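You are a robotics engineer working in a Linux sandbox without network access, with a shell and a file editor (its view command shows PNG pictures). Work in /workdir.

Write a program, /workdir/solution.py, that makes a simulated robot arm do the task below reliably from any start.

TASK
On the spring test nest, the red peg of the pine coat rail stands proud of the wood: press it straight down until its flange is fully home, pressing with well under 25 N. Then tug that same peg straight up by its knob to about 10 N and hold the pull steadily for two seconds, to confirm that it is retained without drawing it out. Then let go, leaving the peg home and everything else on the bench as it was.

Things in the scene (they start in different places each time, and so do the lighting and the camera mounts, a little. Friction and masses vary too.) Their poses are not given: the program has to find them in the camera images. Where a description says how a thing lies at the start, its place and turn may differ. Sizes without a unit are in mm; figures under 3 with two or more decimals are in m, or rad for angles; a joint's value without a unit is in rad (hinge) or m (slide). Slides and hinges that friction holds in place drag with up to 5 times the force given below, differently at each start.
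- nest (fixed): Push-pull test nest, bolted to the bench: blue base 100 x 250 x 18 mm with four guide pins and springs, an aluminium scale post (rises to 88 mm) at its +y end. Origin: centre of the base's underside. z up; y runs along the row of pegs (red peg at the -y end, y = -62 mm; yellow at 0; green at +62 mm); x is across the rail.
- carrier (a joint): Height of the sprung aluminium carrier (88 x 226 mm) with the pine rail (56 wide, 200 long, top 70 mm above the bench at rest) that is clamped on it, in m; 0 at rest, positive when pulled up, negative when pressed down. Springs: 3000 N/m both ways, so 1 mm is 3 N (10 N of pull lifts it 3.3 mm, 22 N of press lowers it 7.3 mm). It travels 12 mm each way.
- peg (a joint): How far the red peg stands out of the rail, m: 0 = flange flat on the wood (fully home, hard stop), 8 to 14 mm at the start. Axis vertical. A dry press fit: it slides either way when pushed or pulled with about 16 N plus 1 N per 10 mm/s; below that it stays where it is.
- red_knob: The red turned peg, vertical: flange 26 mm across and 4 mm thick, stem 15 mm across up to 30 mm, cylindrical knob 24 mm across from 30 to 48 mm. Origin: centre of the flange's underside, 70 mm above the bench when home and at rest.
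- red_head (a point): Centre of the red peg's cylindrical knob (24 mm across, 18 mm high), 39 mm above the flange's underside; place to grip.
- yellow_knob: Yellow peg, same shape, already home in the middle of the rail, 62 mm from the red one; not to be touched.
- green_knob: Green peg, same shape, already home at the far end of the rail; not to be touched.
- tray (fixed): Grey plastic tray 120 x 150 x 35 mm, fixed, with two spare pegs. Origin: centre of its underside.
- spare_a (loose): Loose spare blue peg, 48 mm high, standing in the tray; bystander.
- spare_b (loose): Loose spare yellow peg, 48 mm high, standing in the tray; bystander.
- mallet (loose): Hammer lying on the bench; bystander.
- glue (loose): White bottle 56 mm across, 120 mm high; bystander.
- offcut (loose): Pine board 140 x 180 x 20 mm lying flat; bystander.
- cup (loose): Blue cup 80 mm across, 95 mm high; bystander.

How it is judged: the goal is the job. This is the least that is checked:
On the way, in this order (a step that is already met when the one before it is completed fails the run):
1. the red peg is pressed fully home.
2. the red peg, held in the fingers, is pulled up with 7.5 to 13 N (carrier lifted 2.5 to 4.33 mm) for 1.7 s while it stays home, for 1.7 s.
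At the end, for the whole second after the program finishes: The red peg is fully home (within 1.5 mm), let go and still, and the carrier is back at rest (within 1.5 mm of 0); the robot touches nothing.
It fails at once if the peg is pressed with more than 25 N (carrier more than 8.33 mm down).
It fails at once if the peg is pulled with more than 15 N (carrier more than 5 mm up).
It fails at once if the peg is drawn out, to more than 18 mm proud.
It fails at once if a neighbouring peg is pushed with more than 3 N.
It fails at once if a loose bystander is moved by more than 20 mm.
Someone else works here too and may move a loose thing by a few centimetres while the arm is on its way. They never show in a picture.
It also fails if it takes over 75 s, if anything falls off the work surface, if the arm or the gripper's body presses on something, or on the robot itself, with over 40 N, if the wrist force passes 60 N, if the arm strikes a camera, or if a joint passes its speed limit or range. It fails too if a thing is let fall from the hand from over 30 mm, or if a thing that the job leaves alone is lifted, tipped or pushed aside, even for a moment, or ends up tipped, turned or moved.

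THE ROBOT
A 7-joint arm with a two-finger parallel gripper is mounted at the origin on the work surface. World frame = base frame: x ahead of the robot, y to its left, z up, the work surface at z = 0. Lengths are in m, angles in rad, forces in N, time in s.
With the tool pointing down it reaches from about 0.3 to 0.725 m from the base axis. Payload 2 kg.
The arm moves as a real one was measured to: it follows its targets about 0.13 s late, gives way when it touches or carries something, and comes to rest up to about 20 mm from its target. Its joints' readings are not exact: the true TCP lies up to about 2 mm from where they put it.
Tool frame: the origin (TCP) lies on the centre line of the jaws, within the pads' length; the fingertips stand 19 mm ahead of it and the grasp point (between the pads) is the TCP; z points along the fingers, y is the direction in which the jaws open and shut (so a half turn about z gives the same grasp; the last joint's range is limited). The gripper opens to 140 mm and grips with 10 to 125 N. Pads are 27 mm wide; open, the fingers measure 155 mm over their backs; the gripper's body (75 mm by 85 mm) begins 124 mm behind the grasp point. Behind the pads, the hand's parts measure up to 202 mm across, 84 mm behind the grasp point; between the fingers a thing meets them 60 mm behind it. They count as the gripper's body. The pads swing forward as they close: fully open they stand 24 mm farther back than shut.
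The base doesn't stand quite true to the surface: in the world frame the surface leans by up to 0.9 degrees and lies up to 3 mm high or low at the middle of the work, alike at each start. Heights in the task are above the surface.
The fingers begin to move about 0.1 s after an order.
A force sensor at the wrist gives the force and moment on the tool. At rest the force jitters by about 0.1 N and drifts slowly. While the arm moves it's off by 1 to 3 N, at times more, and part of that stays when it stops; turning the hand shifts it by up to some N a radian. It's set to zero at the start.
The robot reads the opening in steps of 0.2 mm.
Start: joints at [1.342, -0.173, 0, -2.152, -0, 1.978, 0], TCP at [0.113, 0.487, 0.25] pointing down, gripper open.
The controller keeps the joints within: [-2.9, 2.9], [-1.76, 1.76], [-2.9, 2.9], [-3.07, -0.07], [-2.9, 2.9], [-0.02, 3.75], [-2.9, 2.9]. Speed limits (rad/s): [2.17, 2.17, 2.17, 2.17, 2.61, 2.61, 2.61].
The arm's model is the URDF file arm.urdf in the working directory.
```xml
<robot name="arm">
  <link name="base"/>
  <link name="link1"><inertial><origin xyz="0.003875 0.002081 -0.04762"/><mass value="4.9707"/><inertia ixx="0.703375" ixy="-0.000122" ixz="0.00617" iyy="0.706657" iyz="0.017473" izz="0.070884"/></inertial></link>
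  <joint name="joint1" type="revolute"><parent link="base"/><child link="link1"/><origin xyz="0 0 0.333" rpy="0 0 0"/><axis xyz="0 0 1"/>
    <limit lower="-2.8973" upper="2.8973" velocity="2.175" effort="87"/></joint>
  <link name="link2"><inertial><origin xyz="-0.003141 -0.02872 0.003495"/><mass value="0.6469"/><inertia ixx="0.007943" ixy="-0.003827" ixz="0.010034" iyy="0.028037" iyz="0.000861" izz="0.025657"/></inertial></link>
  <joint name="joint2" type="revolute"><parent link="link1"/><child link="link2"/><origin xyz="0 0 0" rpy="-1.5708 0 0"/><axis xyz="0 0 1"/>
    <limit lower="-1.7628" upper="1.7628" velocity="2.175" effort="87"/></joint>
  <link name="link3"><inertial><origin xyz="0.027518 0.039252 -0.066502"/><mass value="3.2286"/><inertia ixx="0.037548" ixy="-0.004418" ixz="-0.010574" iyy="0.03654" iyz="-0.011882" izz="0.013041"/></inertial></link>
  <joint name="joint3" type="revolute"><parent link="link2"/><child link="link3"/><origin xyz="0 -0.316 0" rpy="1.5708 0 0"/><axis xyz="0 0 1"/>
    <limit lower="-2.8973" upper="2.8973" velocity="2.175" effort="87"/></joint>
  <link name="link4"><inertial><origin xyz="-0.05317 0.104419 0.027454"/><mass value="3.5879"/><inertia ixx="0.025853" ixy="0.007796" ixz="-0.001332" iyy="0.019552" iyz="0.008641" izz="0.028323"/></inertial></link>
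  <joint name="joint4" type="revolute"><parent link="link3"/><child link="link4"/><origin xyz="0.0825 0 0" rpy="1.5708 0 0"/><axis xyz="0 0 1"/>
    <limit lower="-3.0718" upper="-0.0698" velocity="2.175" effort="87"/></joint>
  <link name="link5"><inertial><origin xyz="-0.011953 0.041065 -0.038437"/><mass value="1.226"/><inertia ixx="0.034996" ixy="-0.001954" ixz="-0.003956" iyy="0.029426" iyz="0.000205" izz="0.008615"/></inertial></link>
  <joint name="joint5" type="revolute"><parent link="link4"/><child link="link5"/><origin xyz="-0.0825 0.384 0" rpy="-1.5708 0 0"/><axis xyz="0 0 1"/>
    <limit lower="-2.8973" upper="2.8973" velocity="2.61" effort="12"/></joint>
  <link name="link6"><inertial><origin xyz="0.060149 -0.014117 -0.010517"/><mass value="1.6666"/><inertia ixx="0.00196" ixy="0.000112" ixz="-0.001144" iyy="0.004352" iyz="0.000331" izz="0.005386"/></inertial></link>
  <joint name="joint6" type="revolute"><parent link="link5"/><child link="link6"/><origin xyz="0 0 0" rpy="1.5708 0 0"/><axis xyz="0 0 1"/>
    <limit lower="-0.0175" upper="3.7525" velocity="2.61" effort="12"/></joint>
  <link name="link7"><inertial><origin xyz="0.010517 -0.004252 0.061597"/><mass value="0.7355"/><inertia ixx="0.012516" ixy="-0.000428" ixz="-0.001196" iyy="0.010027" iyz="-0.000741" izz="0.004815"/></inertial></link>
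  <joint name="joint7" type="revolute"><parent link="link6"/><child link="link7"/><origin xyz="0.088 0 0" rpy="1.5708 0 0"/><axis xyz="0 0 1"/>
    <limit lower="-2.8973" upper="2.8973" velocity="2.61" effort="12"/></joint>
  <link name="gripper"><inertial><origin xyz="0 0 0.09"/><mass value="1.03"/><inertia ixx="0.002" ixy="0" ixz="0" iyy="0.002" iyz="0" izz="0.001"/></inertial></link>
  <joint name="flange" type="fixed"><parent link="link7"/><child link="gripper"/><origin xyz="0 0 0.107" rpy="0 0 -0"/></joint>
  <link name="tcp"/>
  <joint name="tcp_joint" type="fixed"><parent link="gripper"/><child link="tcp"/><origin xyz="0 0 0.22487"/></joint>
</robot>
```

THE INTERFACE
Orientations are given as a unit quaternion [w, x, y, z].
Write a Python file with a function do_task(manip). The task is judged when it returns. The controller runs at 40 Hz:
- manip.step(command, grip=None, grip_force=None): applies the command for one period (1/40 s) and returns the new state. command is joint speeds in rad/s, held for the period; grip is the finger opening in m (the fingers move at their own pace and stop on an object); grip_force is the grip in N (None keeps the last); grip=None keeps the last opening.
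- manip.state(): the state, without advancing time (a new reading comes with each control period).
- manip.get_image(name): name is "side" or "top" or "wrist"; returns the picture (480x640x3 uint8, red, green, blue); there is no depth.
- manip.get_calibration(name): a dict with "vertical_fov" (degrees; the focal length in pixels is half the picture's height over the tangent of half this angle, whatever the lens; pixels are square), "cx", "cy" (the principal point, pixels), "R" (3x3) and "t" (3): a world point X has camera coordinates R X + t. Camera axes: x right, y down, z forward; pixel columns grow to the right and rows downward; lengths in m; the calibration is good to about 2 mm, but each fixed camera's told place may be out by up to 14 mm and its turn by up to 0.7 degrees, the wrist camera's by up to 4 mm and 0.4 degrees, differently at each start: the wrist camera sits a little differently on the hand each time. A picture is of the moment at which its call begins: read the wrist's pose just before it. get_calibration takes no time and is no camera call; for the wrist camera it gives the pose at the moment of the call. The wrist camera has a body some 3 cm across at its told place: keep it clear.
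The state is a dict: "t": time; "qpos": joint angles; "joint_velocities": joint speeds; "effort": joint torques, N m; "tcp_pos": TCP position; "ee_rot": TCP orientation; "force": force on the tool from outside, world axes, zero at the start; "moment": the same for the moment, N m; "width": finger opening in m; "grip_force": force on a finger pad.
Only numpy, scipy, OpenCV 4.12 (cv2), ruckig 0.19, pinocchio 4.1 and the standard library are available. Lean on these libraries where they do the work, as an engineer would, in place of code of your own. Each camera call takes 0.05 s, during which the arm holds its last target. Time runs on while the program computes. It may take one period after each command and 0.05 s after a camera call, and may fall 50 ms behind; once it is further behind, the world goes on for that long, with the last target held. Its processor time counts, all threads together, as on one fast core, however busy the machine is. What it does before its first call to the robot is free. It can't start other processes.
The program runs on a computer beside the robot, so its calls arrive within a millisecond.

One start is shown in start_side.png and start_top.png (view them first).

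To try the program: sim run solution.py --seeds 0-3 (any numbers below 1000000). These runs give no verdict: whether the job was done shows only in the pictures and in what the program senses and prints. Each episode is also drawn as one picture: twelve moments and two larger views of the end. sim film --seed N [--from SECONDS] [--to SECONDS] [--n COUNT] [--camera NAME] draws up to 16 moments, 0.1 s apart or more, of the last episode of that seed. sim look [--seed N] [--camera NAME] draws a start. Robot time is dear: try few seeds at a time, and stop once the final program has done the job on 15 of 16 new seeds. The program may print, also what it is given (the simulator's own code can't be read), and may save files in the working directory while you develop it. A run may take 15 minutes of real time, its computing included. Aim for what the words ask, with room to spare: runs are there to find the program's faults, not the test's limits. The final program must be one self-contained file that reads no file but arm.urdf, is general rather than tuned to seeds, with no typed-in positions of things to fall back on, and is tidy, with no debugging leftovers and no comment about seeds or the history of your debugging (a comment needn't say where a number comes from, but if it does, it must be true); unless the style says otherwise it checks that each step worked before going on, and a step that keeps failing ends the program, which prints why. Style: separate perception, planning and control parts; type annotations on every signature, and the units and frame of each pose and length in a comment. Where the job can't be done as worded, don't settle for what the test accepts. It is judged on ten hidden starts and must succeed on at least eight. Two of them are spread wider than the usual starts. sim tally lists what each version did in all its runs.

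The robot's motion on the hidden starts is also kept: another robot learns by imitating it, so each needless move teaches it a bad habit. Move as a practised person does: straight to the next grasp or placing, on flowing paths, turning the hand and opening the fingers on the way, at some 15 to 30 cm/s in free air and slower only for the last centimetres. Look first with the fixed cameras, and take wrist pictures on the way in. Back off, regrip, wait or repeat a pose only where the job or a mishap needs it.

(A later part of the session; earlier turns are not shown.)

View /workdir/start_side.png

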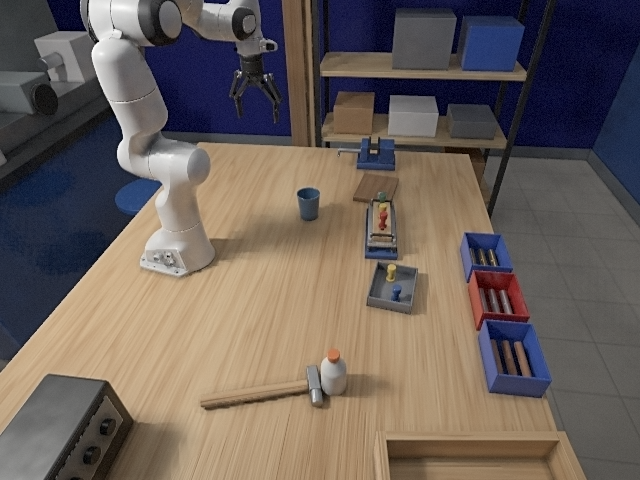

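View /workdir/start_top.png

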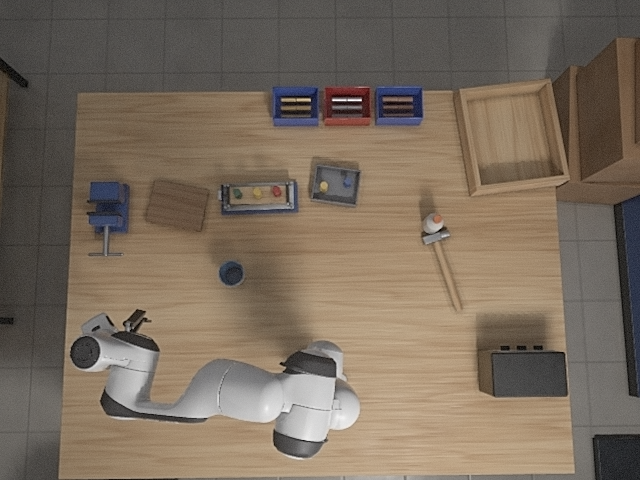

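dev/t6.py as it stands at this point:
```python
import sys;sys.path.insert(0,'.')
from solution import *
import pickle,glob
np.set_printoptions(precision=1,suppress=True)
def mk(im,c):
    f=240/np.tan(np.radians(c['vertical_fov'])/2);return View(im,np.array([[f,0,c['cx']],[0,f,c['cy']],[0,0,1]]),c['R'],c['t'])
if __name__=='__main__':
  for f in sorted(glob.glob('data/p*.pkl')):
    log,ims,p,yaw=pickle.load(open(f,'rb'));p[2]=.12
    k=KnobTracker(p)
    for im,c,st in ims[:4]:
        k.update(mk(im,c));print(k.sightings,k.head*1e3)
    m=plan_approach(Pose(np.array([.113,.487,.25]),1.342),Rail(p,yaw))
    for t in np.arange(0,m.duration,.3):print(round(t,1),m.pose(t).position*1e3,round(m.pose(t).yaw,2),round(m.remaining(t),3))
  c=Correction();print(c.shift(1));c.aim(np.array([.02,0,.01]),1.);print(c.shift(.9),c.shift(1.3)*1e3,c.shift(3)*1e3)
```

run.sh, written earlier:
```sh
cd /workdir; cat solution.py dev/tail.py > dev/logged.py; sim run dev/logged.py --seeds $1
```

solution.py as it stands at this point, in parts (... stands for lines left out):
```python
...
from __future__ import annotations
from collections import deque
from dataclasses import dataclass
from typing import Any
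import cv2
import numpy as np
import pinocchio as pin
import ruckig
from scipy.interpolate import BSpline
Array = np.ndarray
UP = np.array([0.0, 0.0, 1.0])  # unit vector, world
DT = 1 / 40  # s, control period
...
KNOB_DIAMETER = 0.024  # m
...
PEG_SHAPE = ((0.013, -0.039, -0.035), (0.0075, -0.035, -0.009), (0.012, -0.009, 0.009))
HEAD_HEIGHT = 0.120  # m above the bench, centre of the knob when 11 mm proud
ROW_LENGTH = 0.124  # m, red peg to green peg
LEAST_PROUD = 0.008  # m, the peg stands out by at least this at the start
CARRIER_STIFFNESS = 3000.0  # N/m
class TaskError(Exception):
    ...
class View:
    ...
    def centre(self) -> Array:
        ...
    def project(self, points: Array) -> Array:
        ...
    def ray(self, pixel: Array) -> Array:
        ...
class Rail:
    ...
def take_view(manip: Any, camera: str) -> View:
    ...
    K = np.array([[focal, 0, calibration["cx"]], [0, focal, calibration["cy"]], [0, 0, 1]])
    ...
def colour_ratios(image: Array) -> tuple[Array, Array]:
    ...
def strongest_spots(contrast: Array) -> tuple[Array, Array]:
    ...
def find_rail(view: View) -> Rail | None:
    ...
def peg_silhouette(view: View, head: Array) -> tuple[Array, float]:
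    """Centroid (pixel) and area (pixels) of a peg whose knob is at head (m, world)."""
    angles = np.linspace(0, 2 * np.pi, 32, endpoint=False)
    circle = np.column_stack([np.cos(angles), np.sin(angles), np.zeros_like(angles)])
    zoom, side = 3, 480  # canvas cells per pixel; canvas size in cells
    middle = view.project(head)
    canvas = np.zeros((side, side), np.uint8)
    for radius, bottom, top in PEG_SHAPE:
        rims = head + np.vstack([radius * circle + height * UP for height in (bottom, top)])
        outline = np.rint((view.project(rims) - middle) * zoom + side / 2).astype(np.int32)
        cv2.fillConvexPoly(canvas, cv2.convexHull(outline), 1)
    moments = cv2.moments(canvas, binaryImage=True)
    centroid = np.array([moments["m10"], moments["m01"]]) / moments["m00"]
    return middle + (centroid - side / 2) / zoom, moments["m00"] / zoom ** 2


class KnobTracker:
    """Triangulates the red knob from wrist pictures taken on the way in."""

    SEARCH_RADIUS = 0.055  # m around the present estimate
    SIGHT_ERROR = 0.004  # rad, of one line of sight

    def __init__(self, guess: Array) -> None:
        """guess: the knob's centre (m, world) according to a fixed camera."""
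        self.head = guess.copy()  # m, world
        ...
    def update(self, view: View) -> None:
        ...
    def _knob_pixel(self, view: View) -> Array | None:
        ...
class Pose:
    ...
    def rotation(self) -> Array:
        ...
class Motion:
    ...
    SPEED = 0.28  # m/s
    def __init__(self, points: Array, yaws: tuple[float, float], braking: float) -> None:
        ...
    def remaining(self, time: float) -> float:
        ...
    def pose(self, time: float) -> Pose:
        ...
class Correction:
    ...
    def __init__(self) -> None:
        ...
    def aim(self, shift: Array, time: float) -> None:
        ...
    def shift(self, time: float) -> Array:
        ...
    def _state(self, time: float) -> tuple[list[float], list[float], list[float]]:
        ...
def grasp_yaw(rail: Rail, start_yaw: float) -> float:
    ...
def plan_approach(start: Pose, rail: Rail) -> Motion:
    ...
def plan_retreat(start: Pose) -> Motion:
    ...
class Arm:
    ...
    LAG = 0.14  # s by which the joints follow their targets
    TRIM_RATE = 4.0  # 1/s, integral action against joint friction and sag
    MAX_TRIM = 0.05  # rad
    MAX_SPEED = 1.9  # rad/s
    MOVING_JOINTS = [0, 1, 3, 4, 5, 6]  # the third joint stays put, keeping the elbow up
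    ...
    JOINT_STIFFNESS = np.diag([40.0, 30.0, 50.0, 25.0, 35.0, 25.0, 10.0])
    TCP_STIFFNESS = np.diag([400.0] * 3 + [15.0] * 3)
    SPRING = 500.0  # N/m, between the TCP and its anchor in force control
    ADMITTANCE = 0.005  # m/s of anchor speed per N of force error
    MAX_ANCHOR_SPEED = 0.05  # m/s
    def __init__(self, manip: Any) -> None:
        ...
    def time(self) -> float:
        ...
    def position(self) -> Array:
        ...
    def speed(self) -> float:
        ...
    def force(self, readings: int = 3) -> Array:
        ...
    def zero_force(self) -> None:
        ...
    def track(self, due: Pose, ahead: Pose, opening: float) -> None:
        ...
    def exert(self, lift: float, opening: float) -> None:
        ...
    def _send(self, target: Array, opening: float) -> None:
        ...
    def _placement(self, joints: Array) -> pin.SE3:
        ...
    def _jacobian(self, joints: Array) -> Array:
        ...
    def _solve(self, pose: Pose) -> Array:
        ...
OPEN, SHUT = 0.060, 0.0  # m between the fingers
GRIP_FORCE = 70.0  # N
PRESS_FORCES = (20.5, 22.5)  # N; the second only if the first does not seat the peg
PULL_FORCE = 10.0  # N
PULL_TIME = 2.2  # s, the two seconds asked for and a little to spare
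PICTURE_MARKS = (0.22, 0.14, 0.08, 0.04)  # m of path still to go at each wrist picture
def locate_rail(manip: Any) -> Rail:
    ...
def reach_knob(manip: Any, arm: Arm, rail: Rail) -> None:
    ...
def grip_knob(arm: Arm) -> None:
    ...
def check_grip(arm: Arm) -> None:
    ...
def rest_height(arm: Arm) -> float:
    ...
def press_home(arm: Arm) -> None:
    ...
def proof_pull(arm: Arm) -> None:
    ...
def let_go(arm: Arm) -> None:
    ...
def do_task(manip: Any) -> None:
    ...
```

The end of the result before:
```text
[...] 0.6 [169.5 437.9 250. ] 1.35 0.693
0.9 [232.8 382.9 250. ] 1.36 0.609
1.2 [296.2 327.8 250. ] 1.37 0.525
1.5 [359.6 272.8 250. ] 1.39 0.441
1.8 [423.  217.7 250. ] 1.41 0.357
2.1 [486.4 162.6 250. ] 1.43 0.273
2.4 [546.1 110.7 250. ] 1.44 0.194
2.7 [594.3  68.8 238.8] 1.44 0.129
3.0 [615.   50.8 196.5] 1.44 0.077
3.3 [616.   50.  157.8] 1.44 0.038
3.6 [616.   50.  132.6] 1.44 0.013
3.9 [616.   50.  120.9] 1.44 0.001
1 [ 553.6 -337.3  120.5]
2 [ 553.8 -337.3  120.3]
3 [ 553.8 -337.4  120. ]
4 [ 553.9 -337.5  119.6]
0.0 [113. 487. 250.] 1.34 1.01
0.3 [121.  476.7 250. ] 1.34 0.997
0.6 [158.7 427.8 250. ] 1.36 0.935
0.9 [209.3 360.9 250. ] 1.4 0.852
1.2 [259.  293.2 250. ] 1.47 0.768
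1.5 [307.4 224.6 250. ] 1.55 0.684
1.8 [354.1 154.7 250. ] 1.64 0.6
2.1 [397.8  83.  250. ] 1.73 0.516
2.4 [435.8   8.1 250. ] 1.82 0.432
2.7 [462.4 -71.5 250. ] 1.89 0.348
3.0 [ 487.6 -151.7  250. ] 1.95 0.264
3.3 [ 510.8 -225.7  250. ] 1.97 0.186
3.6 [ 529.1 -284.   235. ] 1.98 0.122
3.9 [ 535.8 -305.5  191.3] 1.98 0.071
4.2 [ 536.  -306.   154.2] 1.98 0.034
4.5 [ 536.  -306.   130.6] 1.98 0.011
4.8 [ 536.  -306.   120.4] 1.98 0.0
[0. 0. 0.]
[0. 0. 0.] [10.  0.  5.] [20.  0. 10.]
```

```bash
cd /workdir; sed -i 's/SEARCH_RADIUS = 0.055/SEARCH_RADIUS = 0.065/' solution.py; bash dev/run.sh 1-2
cat > dev/show.py <<'E'
import pickle,glob,sys,numpy as np
from scipy.spatial.transform import Rotation as Ro
np.set_printoptions(precision=1,suppress=True,linewidth=200,floatmode='fixed')
for f in sorted(glob.glob('data/r*.pkl'))[-int(sys.argv[1]):]:
    log,ims,heads=pickle.load(open(f,'rb'));print(f)
    for i in range(1,len(log),int(sys.argv[2])):
        l=log[i]
        d=l['tcp_pos']-heads[-1]
        if np.linalg.norm(d)>.25: continue
        q=l['ee_rot'];z=Ro.from_quat([*q[1:],q[0]]).as_matrix()[:2,2]
        print('%.2f %s'%(l['t'],l['phase'][:5]),d*1e3,'v%.0f'%(1e3*np.linalg.norm(l['tcp_pos']-log[i-1]['tcp_pos'])/(l['t']-log[i-1]['t'])),'tilt',np.degrees(z),'F',l['force'],'w%.1f g%.0f'%(l['width']*1e3,l['grip_force']),'zr %.1f'%(d[2]*1e3+l['force'][2]/3))
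E
python dev/show.py 2 5
```

```text
seed 1: ran (16.72 s)
  peaks (forces smoothed over 0.04 s; joint_speed as a share of its limit): {'wrist_N': 19.4, 'joint_speed': 0.39}
  printed:
    head [ 553.6 -337.1  120.4] [ 21.6 -33.1   0.4]
    head [ 553.8 -337.5  119.3] [ 0.1 -0.4 -1.1]
    head [ 553.9 -337.5  119.1] [ 0.1 -0.  -0.2]
    head [ 553.9 -337.5  119.1] [0. 0. 0.]
    At the knob, seen in 3 wrist pictures.
    Peg home: it slid 11.1 mm and stopped under 19.6 N.
    Peg retained: 8.8 to 10.2 N held for 2.2 s.
    data/r1799217877982962789.pkl
seed 2: ran (15.87 s)
  peaks (forces smoothed over 0.04 s; joint_speed as a share of its limit): {'wrist_N': 19.64, 'joint_speed': 0.31}
  printed:
    head [598.1  46.6 119.9] [-17.9  -5.4  -0.1]
    head [597.7  46.8 121. ] [-0.4  0.2  1.1]
    head [597.8  46.9 121.1] [0.1 0.1 0.2]
    head [597.8  46.9 121.4] [0.  0.  0.2]
    At the knob, seen in 4 wrist pictures.
    Peg home: it slid 12.7 mm and stopped under 19.7 N.
    Peg retained: 8.8 to 10.1 N held for 2.2 s.
    data/r1799217879248487004.pkl
seed 1 drawn, picture: /workdir/pics/film_12_1.png
seed 2 drawn, picture: /workdir/pics/film_12_2.png
2 run
data/r1799217877982962789.pkl
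3.23 reach [-68.5 176.2 133.1] v267 tilt [ 0.5 -0.2] F [ 1.3  1.3 -0.4] w60.0 g0 zr 133.0
3.35 reach [-57.5 144.6 132.3] v269 tilt [ 0.7 -0.3] F [-0.3  0.3  0.1] w60.0 g0 zr 132.4
3.52 reach [-44.2 103.2 126.0] v232 tilt [ 0.3 -0.1] F [-0.4  1.1  0.1] w60.0 g0 zr 126.0
3.65 reach [-37.2  77.2 118.0] v224 tilt [-0.4  0.2] F [ 0.6  1.2 -0.7] w60.0 g0 zr 117.7
3.83 reach [-26.4  41.9 100.6] v233 tilt [-1.0  0.6] F [1.2 0.7 0.2] w60.0 g0 zr 100.7
3.95 reach [-21.3  21.6  81.9] v223 tilt [-1.8  1.1] F [-0.4  0.1 -1.2] w60.0 g0 zr 81.5
4.12 reach [-10.3   1.9  52.5] v203 tilt [-1.8  1.2] F [ 0.9 -0.5 -0.7] w60.0 g0 zr 52.3
4.25 reach [-2.8 -3.1 35.4] v130 tilt [-1.5  1.0] F [ 1.0  0.3 -1.4] w60.0 g0 zr 35.0
4.42 reach [ 5.2 -6.4 24.8] v57 tilt [-0.5  0.4] F [ 1.1  0.2 -0.1] w60.0 g0 zr 24.8
4.55 reach [ 7.2 -5.7 20.2] v48 tilt [-0.1  0.1] F [1.4 1.0 0.8] w60.0 g0 zr 20.4
4.67 reach [ 6.6 -3.7 12.3] v75 tilt [0.1 0.0] F [1.0 0.5 0.0] w60.0 g0 zr 12.3
4.80 reach [ 4.0 -1.3  3.4] v74 tilt [0.1 0.1] F [1.0 1.4 0.2] w60.0 g0 zr 3.5
4.92 reach [ 1.4  0.4 -3.0] v44 tilt [-0.0  0.1] F [ 0.5  1.2 -0.6] w60.0 g0 zr -3.2
5.05 reach [ 0.0  1.2 -5.0] v8 tilt [-0.1  0.1] F [ 0.5  1.0 -0.3] w60.0 g0 zr -5.1
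5.17 reach [ 0.2  1.1 -2.7] v27 tilt [0.1 0.0] F [0.6 1.0 0.0] w60.0 g0 zr -2.7
5.30 reach [1.2 0.5 0.8] v27 tilt [ 0.3 -0.1] F [0.7 0.9 0.3] w60.0 g0 zr 0.8
5.42 reach [1.5 0.0 2.7] v8 tilt [ 0.5 -0.2] F [0.8 1.0 0.0] w60.0 g0 zr 2.7
5.55 reach [ 0.9 -0.3  2.4] v10 tilt [ 0.4 -0.2] F [0.8 1.0 0.3] w60.0 g0 zr 2.5
5.67 reach [-0.2 -0.4  1.5] v11 tilt [ 0.3 -0.2] F [0.8 1.2 0.1] w60.0 g0 zr 1.6
5.80 reach [-0.8 -0.2  1.0] v4 tilt [ 0.2 -0.1] F [0.7 1.0 0.1] w60.0 g0 zr 1.0
5.92 grip_ [-0.9 -0.2  0.9] v0 tilt [ 0.2 -0.1] F [ 0.6  1.0 -0.1] w60.0 g0 zr 0.9
6.05 grip_ [-0.9 -0.3  0.9] v1 tilt [ 0.2 -0.1] F [0.7 1.2 0.1] w37.7 g0 zr 0.9
6.17 grip_ [-2.4 -0.9  1.0] v10 tilt [ 0.1 -0.1] F [0.1 1.5 1.6] w20.3 g70 zr 1.5
6.30 press [-2.3 -0.9  1.2] v0 tilt [ 0.1 -0.1] F [-0.5  1.4  1.0] w20.3 g70 zr 1.6
6.42 press [-2.5 -0.8  1.0] v2 tilt [ 0.1 -0.1] F [1.5 0.6 1.5] w20.3 g70 zr 1.5
6.55 press [-2.7 -0.7  0.8] v3 tilt [ 0.1 -0.1] F [ 2.5 -0.0  2.1] w20.3 g70 zr 1.5
6.67 press [-2.7 -0.7 -0.1] v9 tilt [ 0.1 -0.1] F [ 2.1 -0.1  4.5] w20.3 g71 zr 1.4
6.80 press [-2.7 -0.7 -1.2] v7 tilt [ 0.1 -0.1] F [1.4 0.6 7.0] w20.3 g71 zr 1.2
6.92 press [-2.7 -0.7 -2.1] v8 tilt [ 0.1 -0.1] F [ 1.1  0.9 10.0] w20.3 g71 zr 1.3
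7.05 press [-2.7 -0.7 -3.1] v8 tilt [ 0.1 -0.1] F [ 1.1  0.9 12.5] w20.3 g71 zr 1.1
7.17 press [-2.8 -0.6 -3.9] v6 tilt [ 0.1 -0.1] F [ 0.5  1.3 14.9] w20.3 g72 zr 1.1
7.30 press [-2.8 -0.6 -4.5] v5 tilt [ 0.1 -0.1] F [ 0.3  1.1 15.9] w20.3 g72 zr 0.8
7.42 press [-2.8 -0.6 -5.4] v10 tilt [ 0.1 -0.1] F [ 0.2  1.2 16.7] w20.3 g72 zr 0.1
7.55 press [-2.8 -0.6 -7.0] v13 tilt [ 0.1 -0.1] F [ 0.4  1.3 17.0] w20.3 g72 zr -1.3
7.67 press [-2.8 -0.6 -8.7] v15 tilt [ 0.0 -0.1] F [ 0.7  1.4 17.3] w20.3 g72 zr -3.0
7.80 press [ -2.8  -0.6 -10.6] v15 tilt [ 0.0 -0.1] F [ 0.5  1.5 17.9] w20.3 g72 zr -4.7
7.92 press [ -2.8  -0.6 -12.5] v15 tilt [ 0.0 -0.1] F [ 0.5  1.2 17.4] w20.3 g72 zr -6.7
8.05 press [ -2.8  -0.6 -14.4] v15 tilt [ 0.0 -0.1] F [ 0.5  1.7 17.2] w20.3 g72 zr -8.7
8.18 press [ -2.8  -0.5 -15.9] v6 tilt [ 0.0 -0.1] F [ 0.2  1.7 19.3] w20.3 g72 zr -9.5
8.30 press [ -2.8  -0.5 -16.0] v0 tilt [ 0.0 -0.1] F [ 0.0  1.6 19.8] w20.3 g72 zr -9.4
8.43 press [ -2.8  -0.5 -16.0] v0 tilt [ 0.0 -0.1] F [ 0.2  1.3 19.6] w20.3 g72 zr -9.5
8.55 proof [ -2.8  -0.5 -16.0] v0 tilt [ 0.0 -0.1] F [ 0.2  1.7 19.8] w20.3 g72 zr -9.4
8.68 proof [ -2.7  -0.5 -15.9] v2 tilt [ 0.1 -0.1] F [-0.2  1.7 19.3] w20.3 g72 zr -9.5
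8.80 proof [ -2.5  -0.7 -15.1] v7 tilt [ 0.1 -0.1] F [-2.4  2.7 17.0] w20.3 g72 zr -9.4
8.93 proof [ -2.5  -0.7 -14.2] v7 tilt [ 0.1 -0.2] F [-1.9  2.3 14.7] w20.3 g72 zr -9.4
9.05 proof [ -2.5  -0.7 -13.2] v8 tilt [ 0.2 -0.2] F [-0.8  1.7 11.7] w20.3 g71 zr -9.3
9.18 proof [ -2.5  -0.7 -12.3] v7 tilt [ 0.2 -0.2] F [-0.1  1.2  9.2] w20.3 g71 zr -9.2
9.30 proof [ -2.5  -0.7 -11.3] v8 tilt [ 0.2 -0.2] F [0.2 1.1 6.6] w20.3 g71 zr -9.1
9.43 proof [ -2.5  -0.7 -10.3] v8 tilt [ 0.2 -0.2] F [0.3 0.9 3.7] w20.3 g71 zr -9.1
9.55 proof [-2.5 -0.7 -9.4] v8 tilt [ 0.3 -0.2] F [1.1 0.7 1.2] w20.3 g70 zr -9.0
9.68 proof [-2.5 -0.7 -8.4] v8 tilt [ 0.3 -0.3] F [ 1.5  0.6 -1.5] w20.3 g70 zr -8.9
9.80 proof [-2.4 -0.8 -7.5] v6 tilt [ 0.3 -0.3] F [ 1.3  0.2 -3.5] w20.3 g70 zr -8.7
9.93 proof [-2.4 -0.8 -6.9] v4 tilt [ 0.3 -0.3] F [ 1.5  0.3 -5.5] w20.3 g70 zr -8.7
10.05 proof [-2.4 -0.8 -6.5] v3 tilt [ 0.4 -0.3] F [ 1.7  0.4 -6.5] w20.3 g70 zr -8.6
10.18 proof [-2.4 -0.8 -6.1] v2 tilt [ 0.4 -0.3] F [ 1.7  0.3 -7.5] w20.3 g70 zr -8.6
10.30 proof [-2.4 -0.9 -5.9] v2 tilt [ 0.4 -0.3] F [ 1.8  0.2 -8.3] w20.3 g69 zr -8.7
10.43 proof [-2.3 -0.9 -5.7] v1 tilt [ 0.4 -0.3] F [ 1.7  0.5 -8.5] w20.3 g69 zr -8.6
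10.55 proof [-2.3 -0.9 -5.6] v1 tilt [ 0.4 -0.3] F [ 1.8  0.5 -8.9] w20.3 g69 zr -8.6
10.68 proof [-2.3 -0.9 -5.5] v1 tilt [ 0.4 -0.3] F [ 1.5  0.5 -9.3] w20.3 g69 zr -8.6
10.80 proof [-2.3 -0.9 -5.4] v1 tilt [ 0.4 -0.3] F [ 1.4  0.5 -9.4] w20.3 g69 zr -8.6
10.93 proof [-2.3 -0.9 -5.4] v0 tilt [ 0.4 -0.3] F [ 1.4  0.6 -9.5] w20.3 g69 zr -8.6
11.05 proof [-2.3 -0.9 -5.4] v0 tilt [ 0.4 -0.3] F [ 1.3  0.8 -9.7] w20.3 g69 zr -8.6
11.18 proof [-2.3 -0.9 -5.3] v0 tilt [ 0.4 -0.3] F [ 1.3  0.7 -9.8] w20.3 g69 zr -8.6
11.30 proof [-2.3 -0.9 -5.3] v0 tilt [ 0.4 -0.3] F [ 1.2  0.8 -9.9] w20.3 g69 zr -8.6
11.43 proof [-2.3 -0.9 -5.3] v0 tilt [ 0.4 -0.3] F [ 1.4  0.9 -9.9] w20.3 g69 zr -8.6
11.55 proof [-2.2 -0.9 -5.3] v0 tilt [ 0.4 -0.3] F [ 1.4  0.9 -9.8] w20.3 g69 zr -8.6
11.68 proof [-2.2 -0.9 -5.3] v0 tilt [ 0.4 -0.3] F [ 1.3  0.7 -9.8] w20.3 g69 zr -8.5
11.80 proof [-2.2 -0.9 -5.3] v0 tilt [ 0.4 -0.3] F [ 1.1  0.6 -9.9] w20.3 g69 zr -8.6
11.93 proof [-2.2 -0.9 -5.2] v0 tilt [ 0.4 -0.3] F [ 1.1  0.8 -9.9] w20.3 g69 zr -8.5
12.05 proof [-2.2 -0.9 -5.2] v0 tilt [ 0.4 -0.3] F [ 1.0  0.7 -9.9] w20.3 g69 zr -8.5
12.18 proof [-2.2 -0.9 -5.2] v0 tilt [ 0.4 -0.3] F [  0.9   0.7 -10.0] w20.3 g69 zr -8.6
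12.30 proof [-2.2 -0.9 -5.2] v0 tilt [ 0.4 -0.3] F [ 1.1  1.1 -9.9] w20.3 g69 zr -8.5
12.43 proof [-2.2 -0.9 -5.2] v0 tilt [ 0.4 -0.3] F [ 1.1  0.8 -9.9] w20.3 g69 zr -8.5
12.55 proof [-2.2 -0.9 -5.2] v0 tilt [ 0.4 -0.3] F [ 1.1  0.8 -9.9] w20.3 g69 zr -8.6
12.68 proof [-2.2 -0.9 -5.2] v0 tilt [ 0.4 -0.3] F [ 1.3  0.9 -9.9] w20.3 g69 zr -8.5
12.80 let_g [-2.2 -1.0 -5.2] v0 tilt [ 0.4 -0.3] F [ 1.2  0.9 -9.8] w20.3 g69 zr -8.5
12.93 let_g [-2.2 -0.9 -5.2] v0 tilt [ 0.4 -0.3] F [ 1.1  0.7 -9.8] w20.3 g69 zr -8.5
13.05 let_g [-2.4 -0.8 -5.9] v8 tilt [ 0.4 -0.3] F [ 2.6 -0.1 -8.0] w20.3 g69 zr -8.5
13.18 let_g [-2.5 -0.8 -6.6] v6 tilt [ 0.4 -0.3] F [ 2.5  0.2 -6.1] w20.3 g69 zr -8.7
13.30 let_g [-2.4 -0.8 -7.3] v4 tilt [ 0.3 -0.3] F [ 1.9  0.8 -4.1] w20.3 g70 zr -8.6
13.43 let_g [-2.4 -0.8 -7.7] v3 tilt [ 0.3 -0.3] F [ 1.9  0.8 -3.3] w20.3 g70 zr -8.8
13.55 let_g [-2.4 -0.8 -8.0] v2 tilt [ 0.3 -0.3] F [ 1.6  1.0 -2.2] w20.3 g70 zr -8.8
13.68 let_g [-2.4 -0.8 -8.3] v2 tilt [ 0.3 -0.3] F [ 1.2  1.0 -1.4] w20.3 g70 zr -8.7
13.80 let_g [-2.4 -0.8 -8.4] v1 tilt [ 0.3 -0.3] F [ 1.2  1.3 -1.1] w20.3 g70 zr -8.8
13.93 let_g [-2.4 -0.8 -8.5] v1 tilt [ 0.3 -0.3] F [ 1.0  1.5 -1.0] w20.3 g70 zr -8.9
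14.05 let_g [-2.4 -0.8 -8.7] v3 tilt [ 0.3 -0.3] F [ 1.0  1.1 -0.4] w24.3 g1 zr -8.8
14.18 let_g [-2.5 -0.7 -8.8] v4 tilt [ 0.3 -0.2] F [1.0 1.2 0.4] w55.1 g0 zr -8.7
14.30 let_g [-3.3 -0.3 -9.1] v9 tilt [ 0.1 -0.2] F [0.9 1.1 0.1] w60.0 g0 zr -9.0
14.43 let_g [-4.4  0.4 -8.9] v14 tilt [-0.1 -0.0] F [ 0.8  1.1 -0.9] w60.0 g0 zr -9.2
14.55 let_g [-4.7  0.6 -2.7] v83 tilt [-0.3  0.1] F [ 0.5  1.4 -1.6] w60.0 g0 zr -3.3
14.68 let_g [-3.6 -0.1 14.7] v176 tilt [-0.3  0.1] F [ 1.4  1.1 -1.3] w60.0 g0 zr 14.2
14.80 let_g [-2.5 -0.7 40.6] v220 tilt [-0.1  0.0] F [ 1.4  0.8 -0.2] w60.0 g0 zr 40.6
14.93 let_g [-2.7 -0.7 65.9] v180 tilt [ 0.2 -0.2] F [0.7 0.5 1.1] w60.0 g0 zr 66.3
15.05 let_g [-3.5 -0.1 80.8] v74 tilt [ 0.3 -0.3] F [0.4 1.4 1.6] w60.0 g0 zr 81.4
15.18 let_g [-4.1  0.2 82.3] v16 tilt [ 0.3 -0.2] F [0.5 0.9 0.3] w60.0 g0 zr 82.4
15.30 let_g [-4.8  0.7 78.6] v40 tilt [-0.0 -0.1] F [ 0.4  1.3 -0.1] w60.0 g0 zr 78.6
data/r1799217879248487004.pkl
2.10 reach [-151.7  151.0  127.8] v292 tilt [0.2 0.1] F [ 0.5  0.3 -0.4] w60.0 g0 zr 127.6
2.23 reach [-122.8  128.9  124.2] v292 tilt [ 0.0 -0.0] F [ 0.1  1.0 -0.7] w60.0 g0 zr 124.0
2.35 reach [-95.1 105.7 122.0] v287 tilt [ 0.0 -0.0] F [ 0.4  0.7 -0.3] w60.0 g0 zr 121.9
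2.48 reach [-69.9  82.7 121.9] v260 tilt [0.1 0.0] F [-0.2 -0.4 -0.4] w60.0 g0 zr 121.8
2.65 reach [-41.0  53.1 124.0] v216 tilt [-0.1 -0.0] F [ 0.2  0.2 -0.2] w60.0 g0 zr 123.9
2.77 reach [-23.1  35.3 122.4] v194 tilt [-0.2 -0.0] F [0.4 0.8 0.2] w60.0 g0 zr 122.5
2.95 reach [ -8.3  13.5 106.7] v175 tilt [-1.2 -0.1] F [ 0.5 -1.2  0.4] w60.0 g0 zr 106.8
3.08 reach [-2.8  3.2 89.3] v160 tilt [-1.7 -0.1] F [ 0.2 -0.7 -0.1] w60.0 g0 zr 89.3
3.20 reach [ 3.6 -0.8 72.2] v145 tilt [-1.3 -0.1] F [ 0.3 -0.9  0.4] w60.0 g0 zr 72.3
3.38 reach [ 5.0 -0.9 49.0] v122 tilt [-0.6 -0.0] F [ 0.2 -0.2  0.5] w60.0 g0 zr 49.1
3.50 reach [ 2.6 -1.1 35.2] v105 tilt [-0.3  0.0] F [ 0.0 -0.1  0.1] w60.0 g0 zr 35.2
3.67 reach [-1.6 -1.3 20.3] v73 tilt [-0.0  0.0] F [-0.5 -0.7  0.2] w60.0 g0 zr 20.4
3.80 reach [-3.0 -1.1 12.7] v56 tilt [0.1 0.1] F [-0.0  0.2  0.6] w60.0 g0 zr 12.9
3.92 reach [-2.9 -0.4  6.6] v46 tilt [0.1 0.1] F [0.1 0.3 0.5] w60.0 g0 zr 6.7
4.05 reach [-2.0  0.4  1.7] v37 tilt [0.1 0.1] F [ 0.7 -0.4 -0.2] w60.0 g0 zr 1.6
4.17 reach [-1.6  0.8 -1.7] v20 tilt [0.0 0.1] F [-0.3 -0.1 -0.0] w60.0 g0 zr -1.7
4.30 reach [-1.6  0.8 -2.7] v0 tilt [-0.0  0.1] F [ 0.1 -0.3  0.1] w60.0 g0 zr -2.7
4.42 reach [-1.5  0.8 -2.6] v2 tilt [-0.0  0.1] F [-0.2 -0.1  0.4] w60.0 g0 zr -2.5
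4.55 reach [-1.0  0.8 -2.1] v9 tilt [0.0 0.1] F [0.2 0.0 0.1] w60.0 g0 zr -2.1
4.67 reach [ 0.2  0.9 -1.1] v13 tilt [0.2 0.1] F [ 0.1 -0.1  0.4] w60.0 g0 zr -1.0
4.80 reach [ 1.2  0.9 -0.2] v9 tilt [0.3 0.1] F [0.2 0.1 0.1] w60.0 g0 zr -0.1
4.92 reach [1.7 0.4 0.2] v5 tilt [0.3 0.1] F [ 0.1 -0.1  0.1] w60.0 g0 zr 0.3
5.05 grip_ [ 1.9 -0.2  0.3] v5 tilt [0.4 0.1] F [-0.2  0.0 -0.0] w60.0 g0 zr 0.3
5.17 grip_ [ 2.6 -0.3  0.9] v7 tilt [0.4 0.1] F [ 0.1  0.2 -0.2] w37.7 g0 zr 0.9
5.30 grip_ [ 1.3 -0.1  1.2] v7 tilt [0.2 0.0] F [-2.5 -0.7  1.8] w20.4 g71 zr 1.9
5.42 press [ 1.3 -0.2  1.3] v2 tilt [0.1 0.0] F [-2.1  0.1  1.3] w20.4 g71 zr 1.8
5.55 press [ 1.2 -0.2  1.2] v4 tilt [0.1 0.0] F [-1.5 -0.2  1.9] w20.4 g71 zr 1.8
5.67 press [ 1.0 -0.2  0.3] v6 tilt [0.1 0.0] F [0.7 0.0 4.1] w20.4 g71 zr 1.6
5.80 press [ 1.0 -0.2 -0.6] v8 tilt [0.0 0.0] F [ 0.5 -0.1  6.6] w20.4 g71 zr 1.6
5.92 press [ 0.9 -0.2 -1.6] v8 tilt [-0.0  0.0] F [-0.7 -0.2  9.6] w20.4 g72 zr 1.6
6.05 press [ 0.9 -0.2 -2.5] v7 tilt [-0.1  0.0] F [-1.0  0.1 12.2] w20.4 g72 zr 1.5
6.17 press [ 0.9 -0.2 -3.4] v6 tilt [-0.1  0.0] F [-0.8  0.1 14.6] w20.4 g72 zr 1.5
6.30 press [ 0.9 -0.2 -4.0] v4 tilt [-0.1  0.0] F [-0.6 -0.2 15.7] w20.4 g72 zr 1.2
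6.42 press [ 0.9 -0.2 -4.7] v7 tilt [-0.2  0.0] F [-0.8 -0.3 16.3] w20.4 g72 zr 0.8
6.55 press [ 0.9 -0.2 -6.0] v12 tilt [-0.2 -0.0] F [-0.8 -0.1 16.7] w20.4 g72 zr -0.4
6.67 press [ 0.9 -0.2 -7.6] v14 tilt [-0.3 -0.0] F [-1.1  0.1 16.9] w20.4 g72 zr -2.0
6.80 press [ 0.9 -0.2 -9.5] v15 tilt [-0.3 -0.0] F [-0.6  0.2 17.0] w20.4 g72 zr -3.8
6.92 press [  1.0  -0.2 -11.5] v16 tilt [-0.4 -0.0] F [-0.8  0.3 17.6] w20.4 g72 zr -5.6
7.05 press [  1.0  -0.2 -13.4] v15 tilt [-0.4 -0.0] F [-1.2 -0.1 17.3] w20.4 g72 zr -7.6
7.17 press [  1.0  -0.2 -15.3] v15 tilt [-0.5 -0.0] F [-1.0  0.3 17.2] w20.4 g72 zr -9.5
7.30 press [  1.1  -0.1 -17.1] v13 tilt [-0.6 -0.0] F [-1.5 -0.0 18.6] w20.4 g72 zr -10.9
7.42 press [  1.0  -0.1 -17.5] v0 tilt [-0.6 -0.0] F [-2.0 -0.0 19.5] w20.4 g73 zr -11.0
7.55 press [  1.0  -0.1 -17.5] v0 tilt [-0.6 -0.0] F [-1.6  0.0 19.7] w20.4 g73 zr -10.9
7.67 proof [  1.0  -0.1 -17.5] v0 tilt [-0.6 -0.0] F [-1.4 -0.2 19.7] w20.4 g73 zr -11.0
7.80 proof [  1.0  -0.1 -17.5] v1 tilt [-0.6 -0.0] F [-1.6 -0.1 19.7] w20.4 g73 zr -11.0
7.92 proof [  1.3  -0.1 -16.9] v8 tilt [-0.5 -0.0] F [-3.8 -0.3 17.9] w20.4 g73 zr -10.9
8.05 proof [  1.2  -0.1 -16.0] v8 tilt [-0.5 -0.0] F [-2.7 -0.3 15.6] w20.4 g72 zr -10.8
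8.18 proof [  1.2  -0.1 -15.0] v8 tilt [-0.5 -0.0] F [-1.9 -0.5 12.6] w20.4 g72 zr -10.8
8.30 proof [  1.2  -0.1 -14.0] v7 tilt [-0.4 -0.0] F [-1.2  0.0 10.0] w20.4 g72 zr -10.7
8.43 proof [  1.2  -0.1 -13.1] v8 tilt [-0.4 -0.0] F [-0.3 -0.3  7.4] w20.4 g71 zr -10.6
8.55 proof [  1.2  -0.1 -12.1] v8 tilt [-0.4 -0.0] F [ 0.2 -0.1  4.3] w20.4 g71 zr -10.7
8.68 proof [  1.2  -0.1 -11.2] v8 tilt [-0.3 -0.0] F [0.7 0.1 1.9] w20.4 g71 zr -10.5
8.80 proof [  1.3  -0.1 -10.2] v8 tilt [-0.3 -0.0] F [ 1.0 -0.1 -0.9] w20.4 g71 zr -10.5
8.93 proof [ 1.3 -0.1 -9.3] v7 tilt [-0.2 -0.0] F [ 1.3  0.0 -3.5] w20.4 g70 zr -10.4
9.05 proof [ 1.3 -0.1 -8.6] v4 tilt [-0.2 -0.0] F [ 1.7 -0.1 -5.3] w20.4 g70 zr -10.4
9.18 proof [ 1.3 -0.1 -8.2] v3 tilt [-0.2 -0.0] F [ 1.7  0.2 -6.6] w20.4 g70 zr -10.4
9.30 proof [ 1.4 -0.1 -7.8] v2 tilt [-0.2  0.0] F [ 1.6  0.0 -7.6] w20.4 g70 zr -10.3
9.43 proof [ 1.4 -0.1 -7.6] v2 tilt [-0.2  0.0] F [ 1.4  0.1 -7.9] w20.4 g70 zr -10.2
9.55 proof [ 1.4 -0.1 -7.4] v1 tilt [-0.2  0.0] F [ 1.3  0.3 -8.5] w20.4 g70 zr -10.2
9.68 proof [ 1.4 -0.1 -7.2] v1 tilt [-0.1  0.0] F [ 1.1  0.4 -8.8] w20.4 g70 zr -10.2
9.80 proof [ 1.4 -0.1 -7.1] v1 tilt [-0.1  0.0] F [ 1.3  0.0 -9.1] w20.4 g70 zr -10.2
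9.93 proof [ 1.4 -0.1 -7.0] v1 tilt [-0.1  0.0] F [ 1.1  0.1 -9.4] w20.4 g70 zr -10.2
10.05 proof [ 1.5 -0.1 -7.0] v0 tilt [-0.1  0.0] F [ 1.1 -0.0 -9.4] w20.4 g70 zr -10.1
10.18 proof [ 1.5 -0.1 -6.9] v0 tilt [-0.1  0.0] F [ 1.0  0.4 -9.7] w20.4 g70 zr -10.2
10.30 proof [ 1.5 -0.1 -6.9] v0 tilt [-0.1  0.0] F [ 0.9  0.0 -9.8] w20.4 g70 zr -10.2
10.43 proof [ 1.5 -0.1 -6.9] v0 tilt [-0.1  0.0] F [ 0.7  0.1 -9.8] w20.4 g70 zr -10.2
10.55 proof [ 1.5 -0.1 -6.9] v0 tilt [-0.1  0.0] F [ 0.8  0.3 -9.9] w20.4 g70 zr -10.2
10.68 proof [ 1.5 -0.1 -6.9] v0 tilt [-0.1  0.0] F [ 1.0  0.1 -9.9] w20.4 g70 zr -10.2
10.80 proof [ 1.5 -0.1 -6.8] v0 tilt [-0.1  0.0] F [ 0.6  0.1 -9.7] w20.4 g70 zr -10.1
10.93 proof [ 1.5 -0.1 -6.8] v0 tilt [-0.1  0.0] F [ 0.7 -0.1 -9.8] w20.4 g70 zr -10.1
11.05 proof [ 1.5 -0.1 -6.8] v0 tilt [-0.1  0.0] F [  0.8   0.1 -10.1] w20.4 g70 zr -10.2
11.18 proof [ 1.5 -0.1 -6.8] v0 tilt [-0.1  0.0] F [ 0.5 -0.1 -9.9] w20.4 g70 zr -10.1
11.30 proof [ 1.5 -0.1 -6.8] v0 tilt [-0.1  0.0] F [  0.5   0.1 -10.0] w20.4 g70 zr -10.1
11.43 proof [ 1.5 -0.1 -6.8] v0 tilt [-0.1  0.0] F [  0.4  -0.0 -10.0] w20.4 g70 zr -10.1
11.55 proof [ 1.5 -0.1 -6.8] v0 tilt [-0.1  0.0] F [ 0.6  0.2 -9.9] w20.4 g70 zr -10.1
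11.68 proof [ 1.5 -0.1 -6.8] v0 tilt [-0.1  0.0] F [ 0.3 -0.1 -9.8] w20.4 g70 zr -10.1
11.80 proof [ 1.5 -0.1 -6.8] v0 tilt [-0.1  0.0] F [  0.3   0.3 -10.1] w20.4 g70 zr -10.2
11.93 let_g [ 1.5 -0.1 -6.8] v0 tilt [-0.1  0.0] F [  0.6  -0.1 -10.0] w20.4 g70 zr -10.1
12.05 let_g [ 1.5 -0.1 -6.8] v0 tilt [-0.1  0.0] F [  0.6  -0.1 -10.0] w20.4 g70 zr -10.1
12.18 let_g [ 1.4 -0.1 -6.9] v3 tilt [-0.1  0.0] F [ 1.7  0.3 -9.8] w20.4 g70 zr -10.2
12.30 let_g [ 1.2 -0.1 -7.5] v6 tilt [-0.2 -0.0] F [ 2.9  0.3 -7.9] w20.4 g70 zr -10.2
12.43 let_g [ 1.3 -0.1 -8.4] v7 tilt [-0.2 -0.0] F [ 2.2  0.5 -5.7] w20.4 g70 zr -10.3
12.55 let_g [ 1.3 -0.1 -9.0] v4 tilt [-0.2 -0.0] F [ 1.6 -0.1 -4.1] w20.4 g70 zr -10.4
12.68 let_g [ 1.3 -0.1 -9.4] v3 tilt [-0.2 -0.0] F [ 1.2  0.1 -2.9] w20.4 g70 zr -10.3
12.80 let_g [ 1.3 -0.1 -9.7] v2 tilt [-0.2 -0.0] F [ 1.1  0.3 -2.1] w20.4 g70 zr -10.4
12.93 let_g [ 1.3 -0.1 -9.9] v1 tilt [-0.3 -0.0] F [ 0.6  0.1 -1.4] w20.4 g70 zr -10.3
13.05 let_g [  1.3  -0.1 -10.0] v1 tilt [-0.3 -0.0] F [ 0.7  0.3 -1.1] w20.4 g70 zr -10.4
13.18 let_g [  1.3  -0.1 -10.1] v1 tilt [-0.3 -0.0] F [ 0.4  0.0 -0.7] w20.4 g70 zr -10.4
13.30 let_g [  1.1  -0.3 -10.5] v2 tilt [-0.3 -0.0] F [-0.3 -0.0 -0.2] w49.0 g0 zr -10.5
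13.43 let_g [  1.2  -0.4 -10.5] v1 tilt [-0.3 -0.0] F [ 0.1 -0.2  0.1] w60.0 g0 zr -10.4
13.55 let_g [  1.7  -0.5 -10.0] v14 tilt [-0.2 -0.0] F [-0.3 -0.1 -0.6] w60.0 g0 zr -10.2
13.68 let_g [ 5.4 -0.2 -5.9] v67 tilt [0.2 0.0] F [ 0.5 -0.2 -1.1] w60.0 g0 zr -6.3
13.80 let_g [ 7.6 -0.0  7.1] v139 tilt [0.4 0.0] F [ 0.1 -0.4 -1.3] w60.0 g0 zr 6.6
13.93 let_g [ 6.4 -0.1 30.4] v213 tilt [0.3 0.0] F [ 0.5  0.5 -0.1] w60.0 g0 zr 30.4
14.05 let_g [ 3.3 -0.2 57.5] v209 tilt [0.4 0.0] F [0.5 0.1 1.2] w60.0 g0 zr 57.9
14.18 let_g [-0.1 -0.3 77.3] v119 tilt [0.5 0.0] F [ 0.2 -0.0  1.9] w60.0 g0 zr 77.9
14.30 let_g [-2.2 -0.3 82.9] v7 tilt [0.5 0.0] F [0.3 0.3 1.0] w60.0 g0 zr 83.2
14.43 let_g [-3.0 -0.5 79.9] v38 tilt [0.2 0.0] F [ 0.3 -0.2  0.5] w60.0 g0 zr 80.0
```

View /workdir/pics/film_12_1.png

```bash
cd /workdir; cat > dev/ims.py <<'E'
import pickle,glob,sys,numpy as np,cv2
rows=[]
for f in sorted(glob.glob('data/r*.pkl'))[-int(sys.argv[1]):]:
    log,ims,heads=pickle.load(open(f,'rb'))
    w=[i for i in ims if i[0]=='wrist'];r=[]
    for n,im,c,st in w:
        fo=240/np.tan(np.radians(c['vertical_fov'])/2);p=c['R']@heads[-1]+c['t'];u=int(c['cx']+fo*p[0]/p[2]);v=int(c['cy']+fo*p[1]/p[2])
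        r.append(cv2.resize(cv2.getRectSubPix(im,(160,160),(u,v)),None,fx=1.5,fy=1.5))
    r+= [np.zeros_like(r[0])]*(6-len(r));rows.append(np.hstack(r))
cv2.imwrite('pics/t.png',np.vstack(rows)[...,::-1])
E
python dev/ims.py 2
```

View /workdir/pics/t.png

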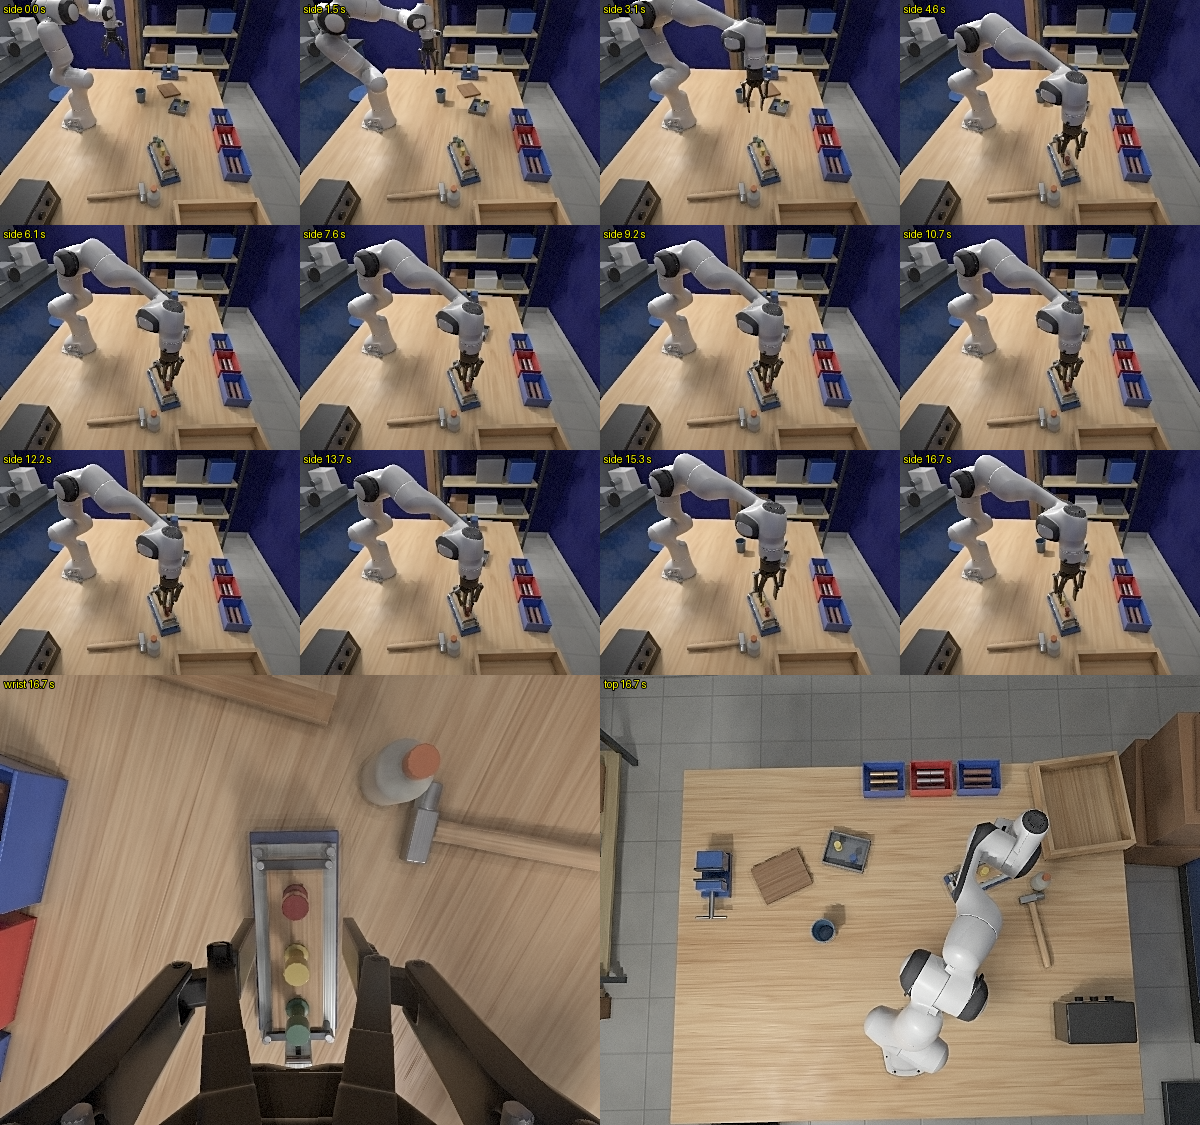

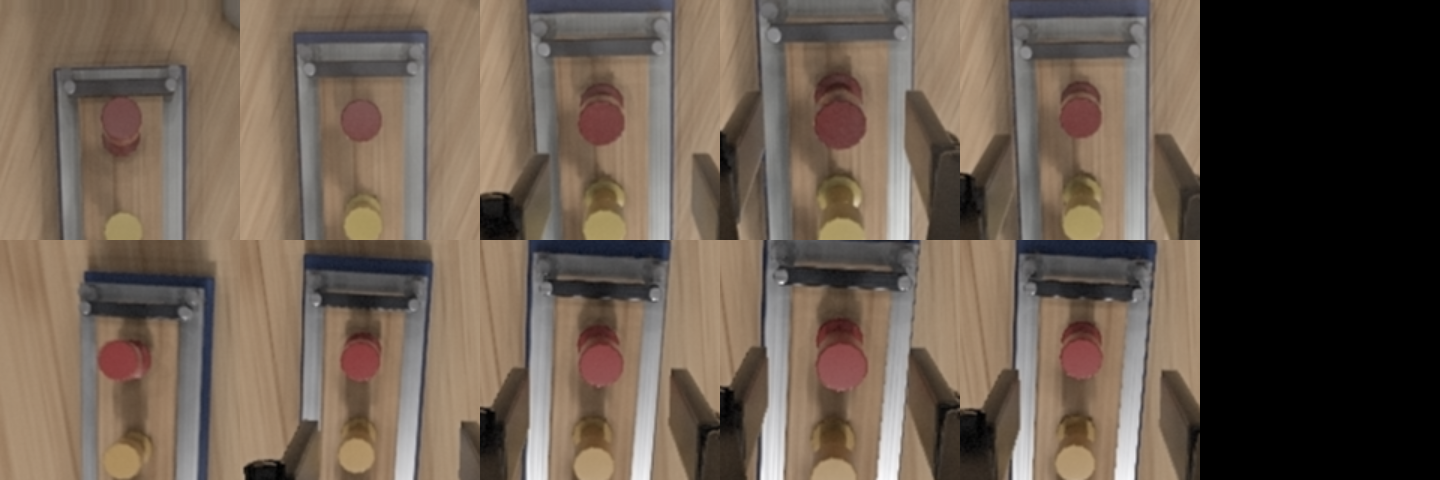

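```bash
cd /workdir; cat > dev/t7.py <<'E'
import sys;sys.path.insert(0,'.');sys.path.insert(0,'dev')
from t6 import *
np.set_printoptions(precision=3,suppress=True,linewidth=200)
rows=[]
for f in sorted(glob.glob('data/r*.pkl'))[-2:]:
    log,ims,heads=pickle.load(open(f,'rb'));r=[]
    for n,im,c,st in ims[1:5]:
        v=mk(im,c);u=v.project(heads[-1]).astype(int);crop=im[u[1]-80:u[1]+80,u[0]-80:u[0]+80]
        a,b=colour_ratios(crop);m=np.minimum(a,a-b)
        print((m>.15).sum(),(m>.25).sum(),peg_silhouette(v,heads[-1])[1],m[80,80],np.median(m))
        r.append(np.vstack([np.clip(m*300+60,0,255),(m>.15)*255]))
    rows.append(np.hstack(r))
cv2.imwrite('pics/t.png',np.hstack(rows).astype(np.uint8))
# servo identification
m=pin.buildModelFromUrdf('arm.urdf');d=m.createData();F=m.getFrameId('tcp')
Kq=np.diag([40,30,50,25,35,25,10.]);Dq=np.diag([4,6,5,5,3,2,1.])
runs=[]
for f in sorted(glob.glob('data/p*.pkl')): runs.append(pickle.load(open(f,'rb'))[0])
for f in sorted(glob.glob('data/r*.pkl')):
    log=pickle.load(open(f,'rb'))[0];qc=log[0]['qpos'].copy()
    for l in log: qc=qc+l['cmd']*DT;l['qc']=qc
    runs.append([l for l in log if l['phase']=='reach_knob'])
for dl in (0,.0125,.025,.0375,.05,.075):
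    A=[];b=[]
    for log in runs:
        t=np.array([l['t'] for l in log]);Q=np.array([l['qpos'] for l in log]);V=np.array([l['joint_velocities'] for l in log]);C=np.array([l['qc'] for l in log])
        Ac=np.gradient(V,t,axis=0);C=np.column_stack([np.interp(t-dl,t,c) for c in C.T])
        for i in range(3,len(t)-3):
            if t[i+1]-t[i-3]>.11:continue
            q,v,a=Q[i],V[i],Ac[i];J=pin.computeFrameJacobian(m,d,q,F,pin.LOCAL_WORLD_ALIGNED).copy();Jv=J[:3];Jw=J[3:]
            K=Kq+400*Jv.T@Jv+15*Jw.T@Jw
            dyn=pin.rnea(m,d,q,v,a).copy()-pin.computeGeneralizedGravity(m,d,q)
            k=np.abs(v)>.006
            A.append(np.column_stack([Dq@v,Jv.T@Jv@v,Jw.T@Jw@v,dyn,a,np.diag(np.sign(v)),np.eye(7)[:,[1,3,5]]])[k]);b.append((K@(C[i]-q))[k])
    A=np.vstack(A);b=np.concatenate(b);x=np.linalg.lstsq(A,b,rcond=None)[0];print(dl,x,np.std(A@x-b))
E
python dev/t7.py
```

View /workdir/pics/t.png

```text
Traceback (most recent call last):
  File "/workdir/dev/t7.py", line 9, in <module>
    a,b=colour_ratios(crop);m=np.minimum(a,a-b)
        ~~~~~~~~~~~~~^^^^^^
  File "/workdir/solution.py", line 81, in colour_ratios
    logs = np.log(cv2.GaussianBlur(image.astype(np.float32), (0, 0), 1.0) + 8.0)
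                  ~~~~~~~~~~~~~~~~^^^^^^^^^^^^^^^^^^^^^^^^^^^^^^^^^^^^^^^
cv2.error: OpenCV(4.12.0) /io/opencv/modules/imgproc/src/smooth.dispatch.cpp:618: error: (-215:Assertion failed) !_src.empty() in function 'GaussianBlur'
```

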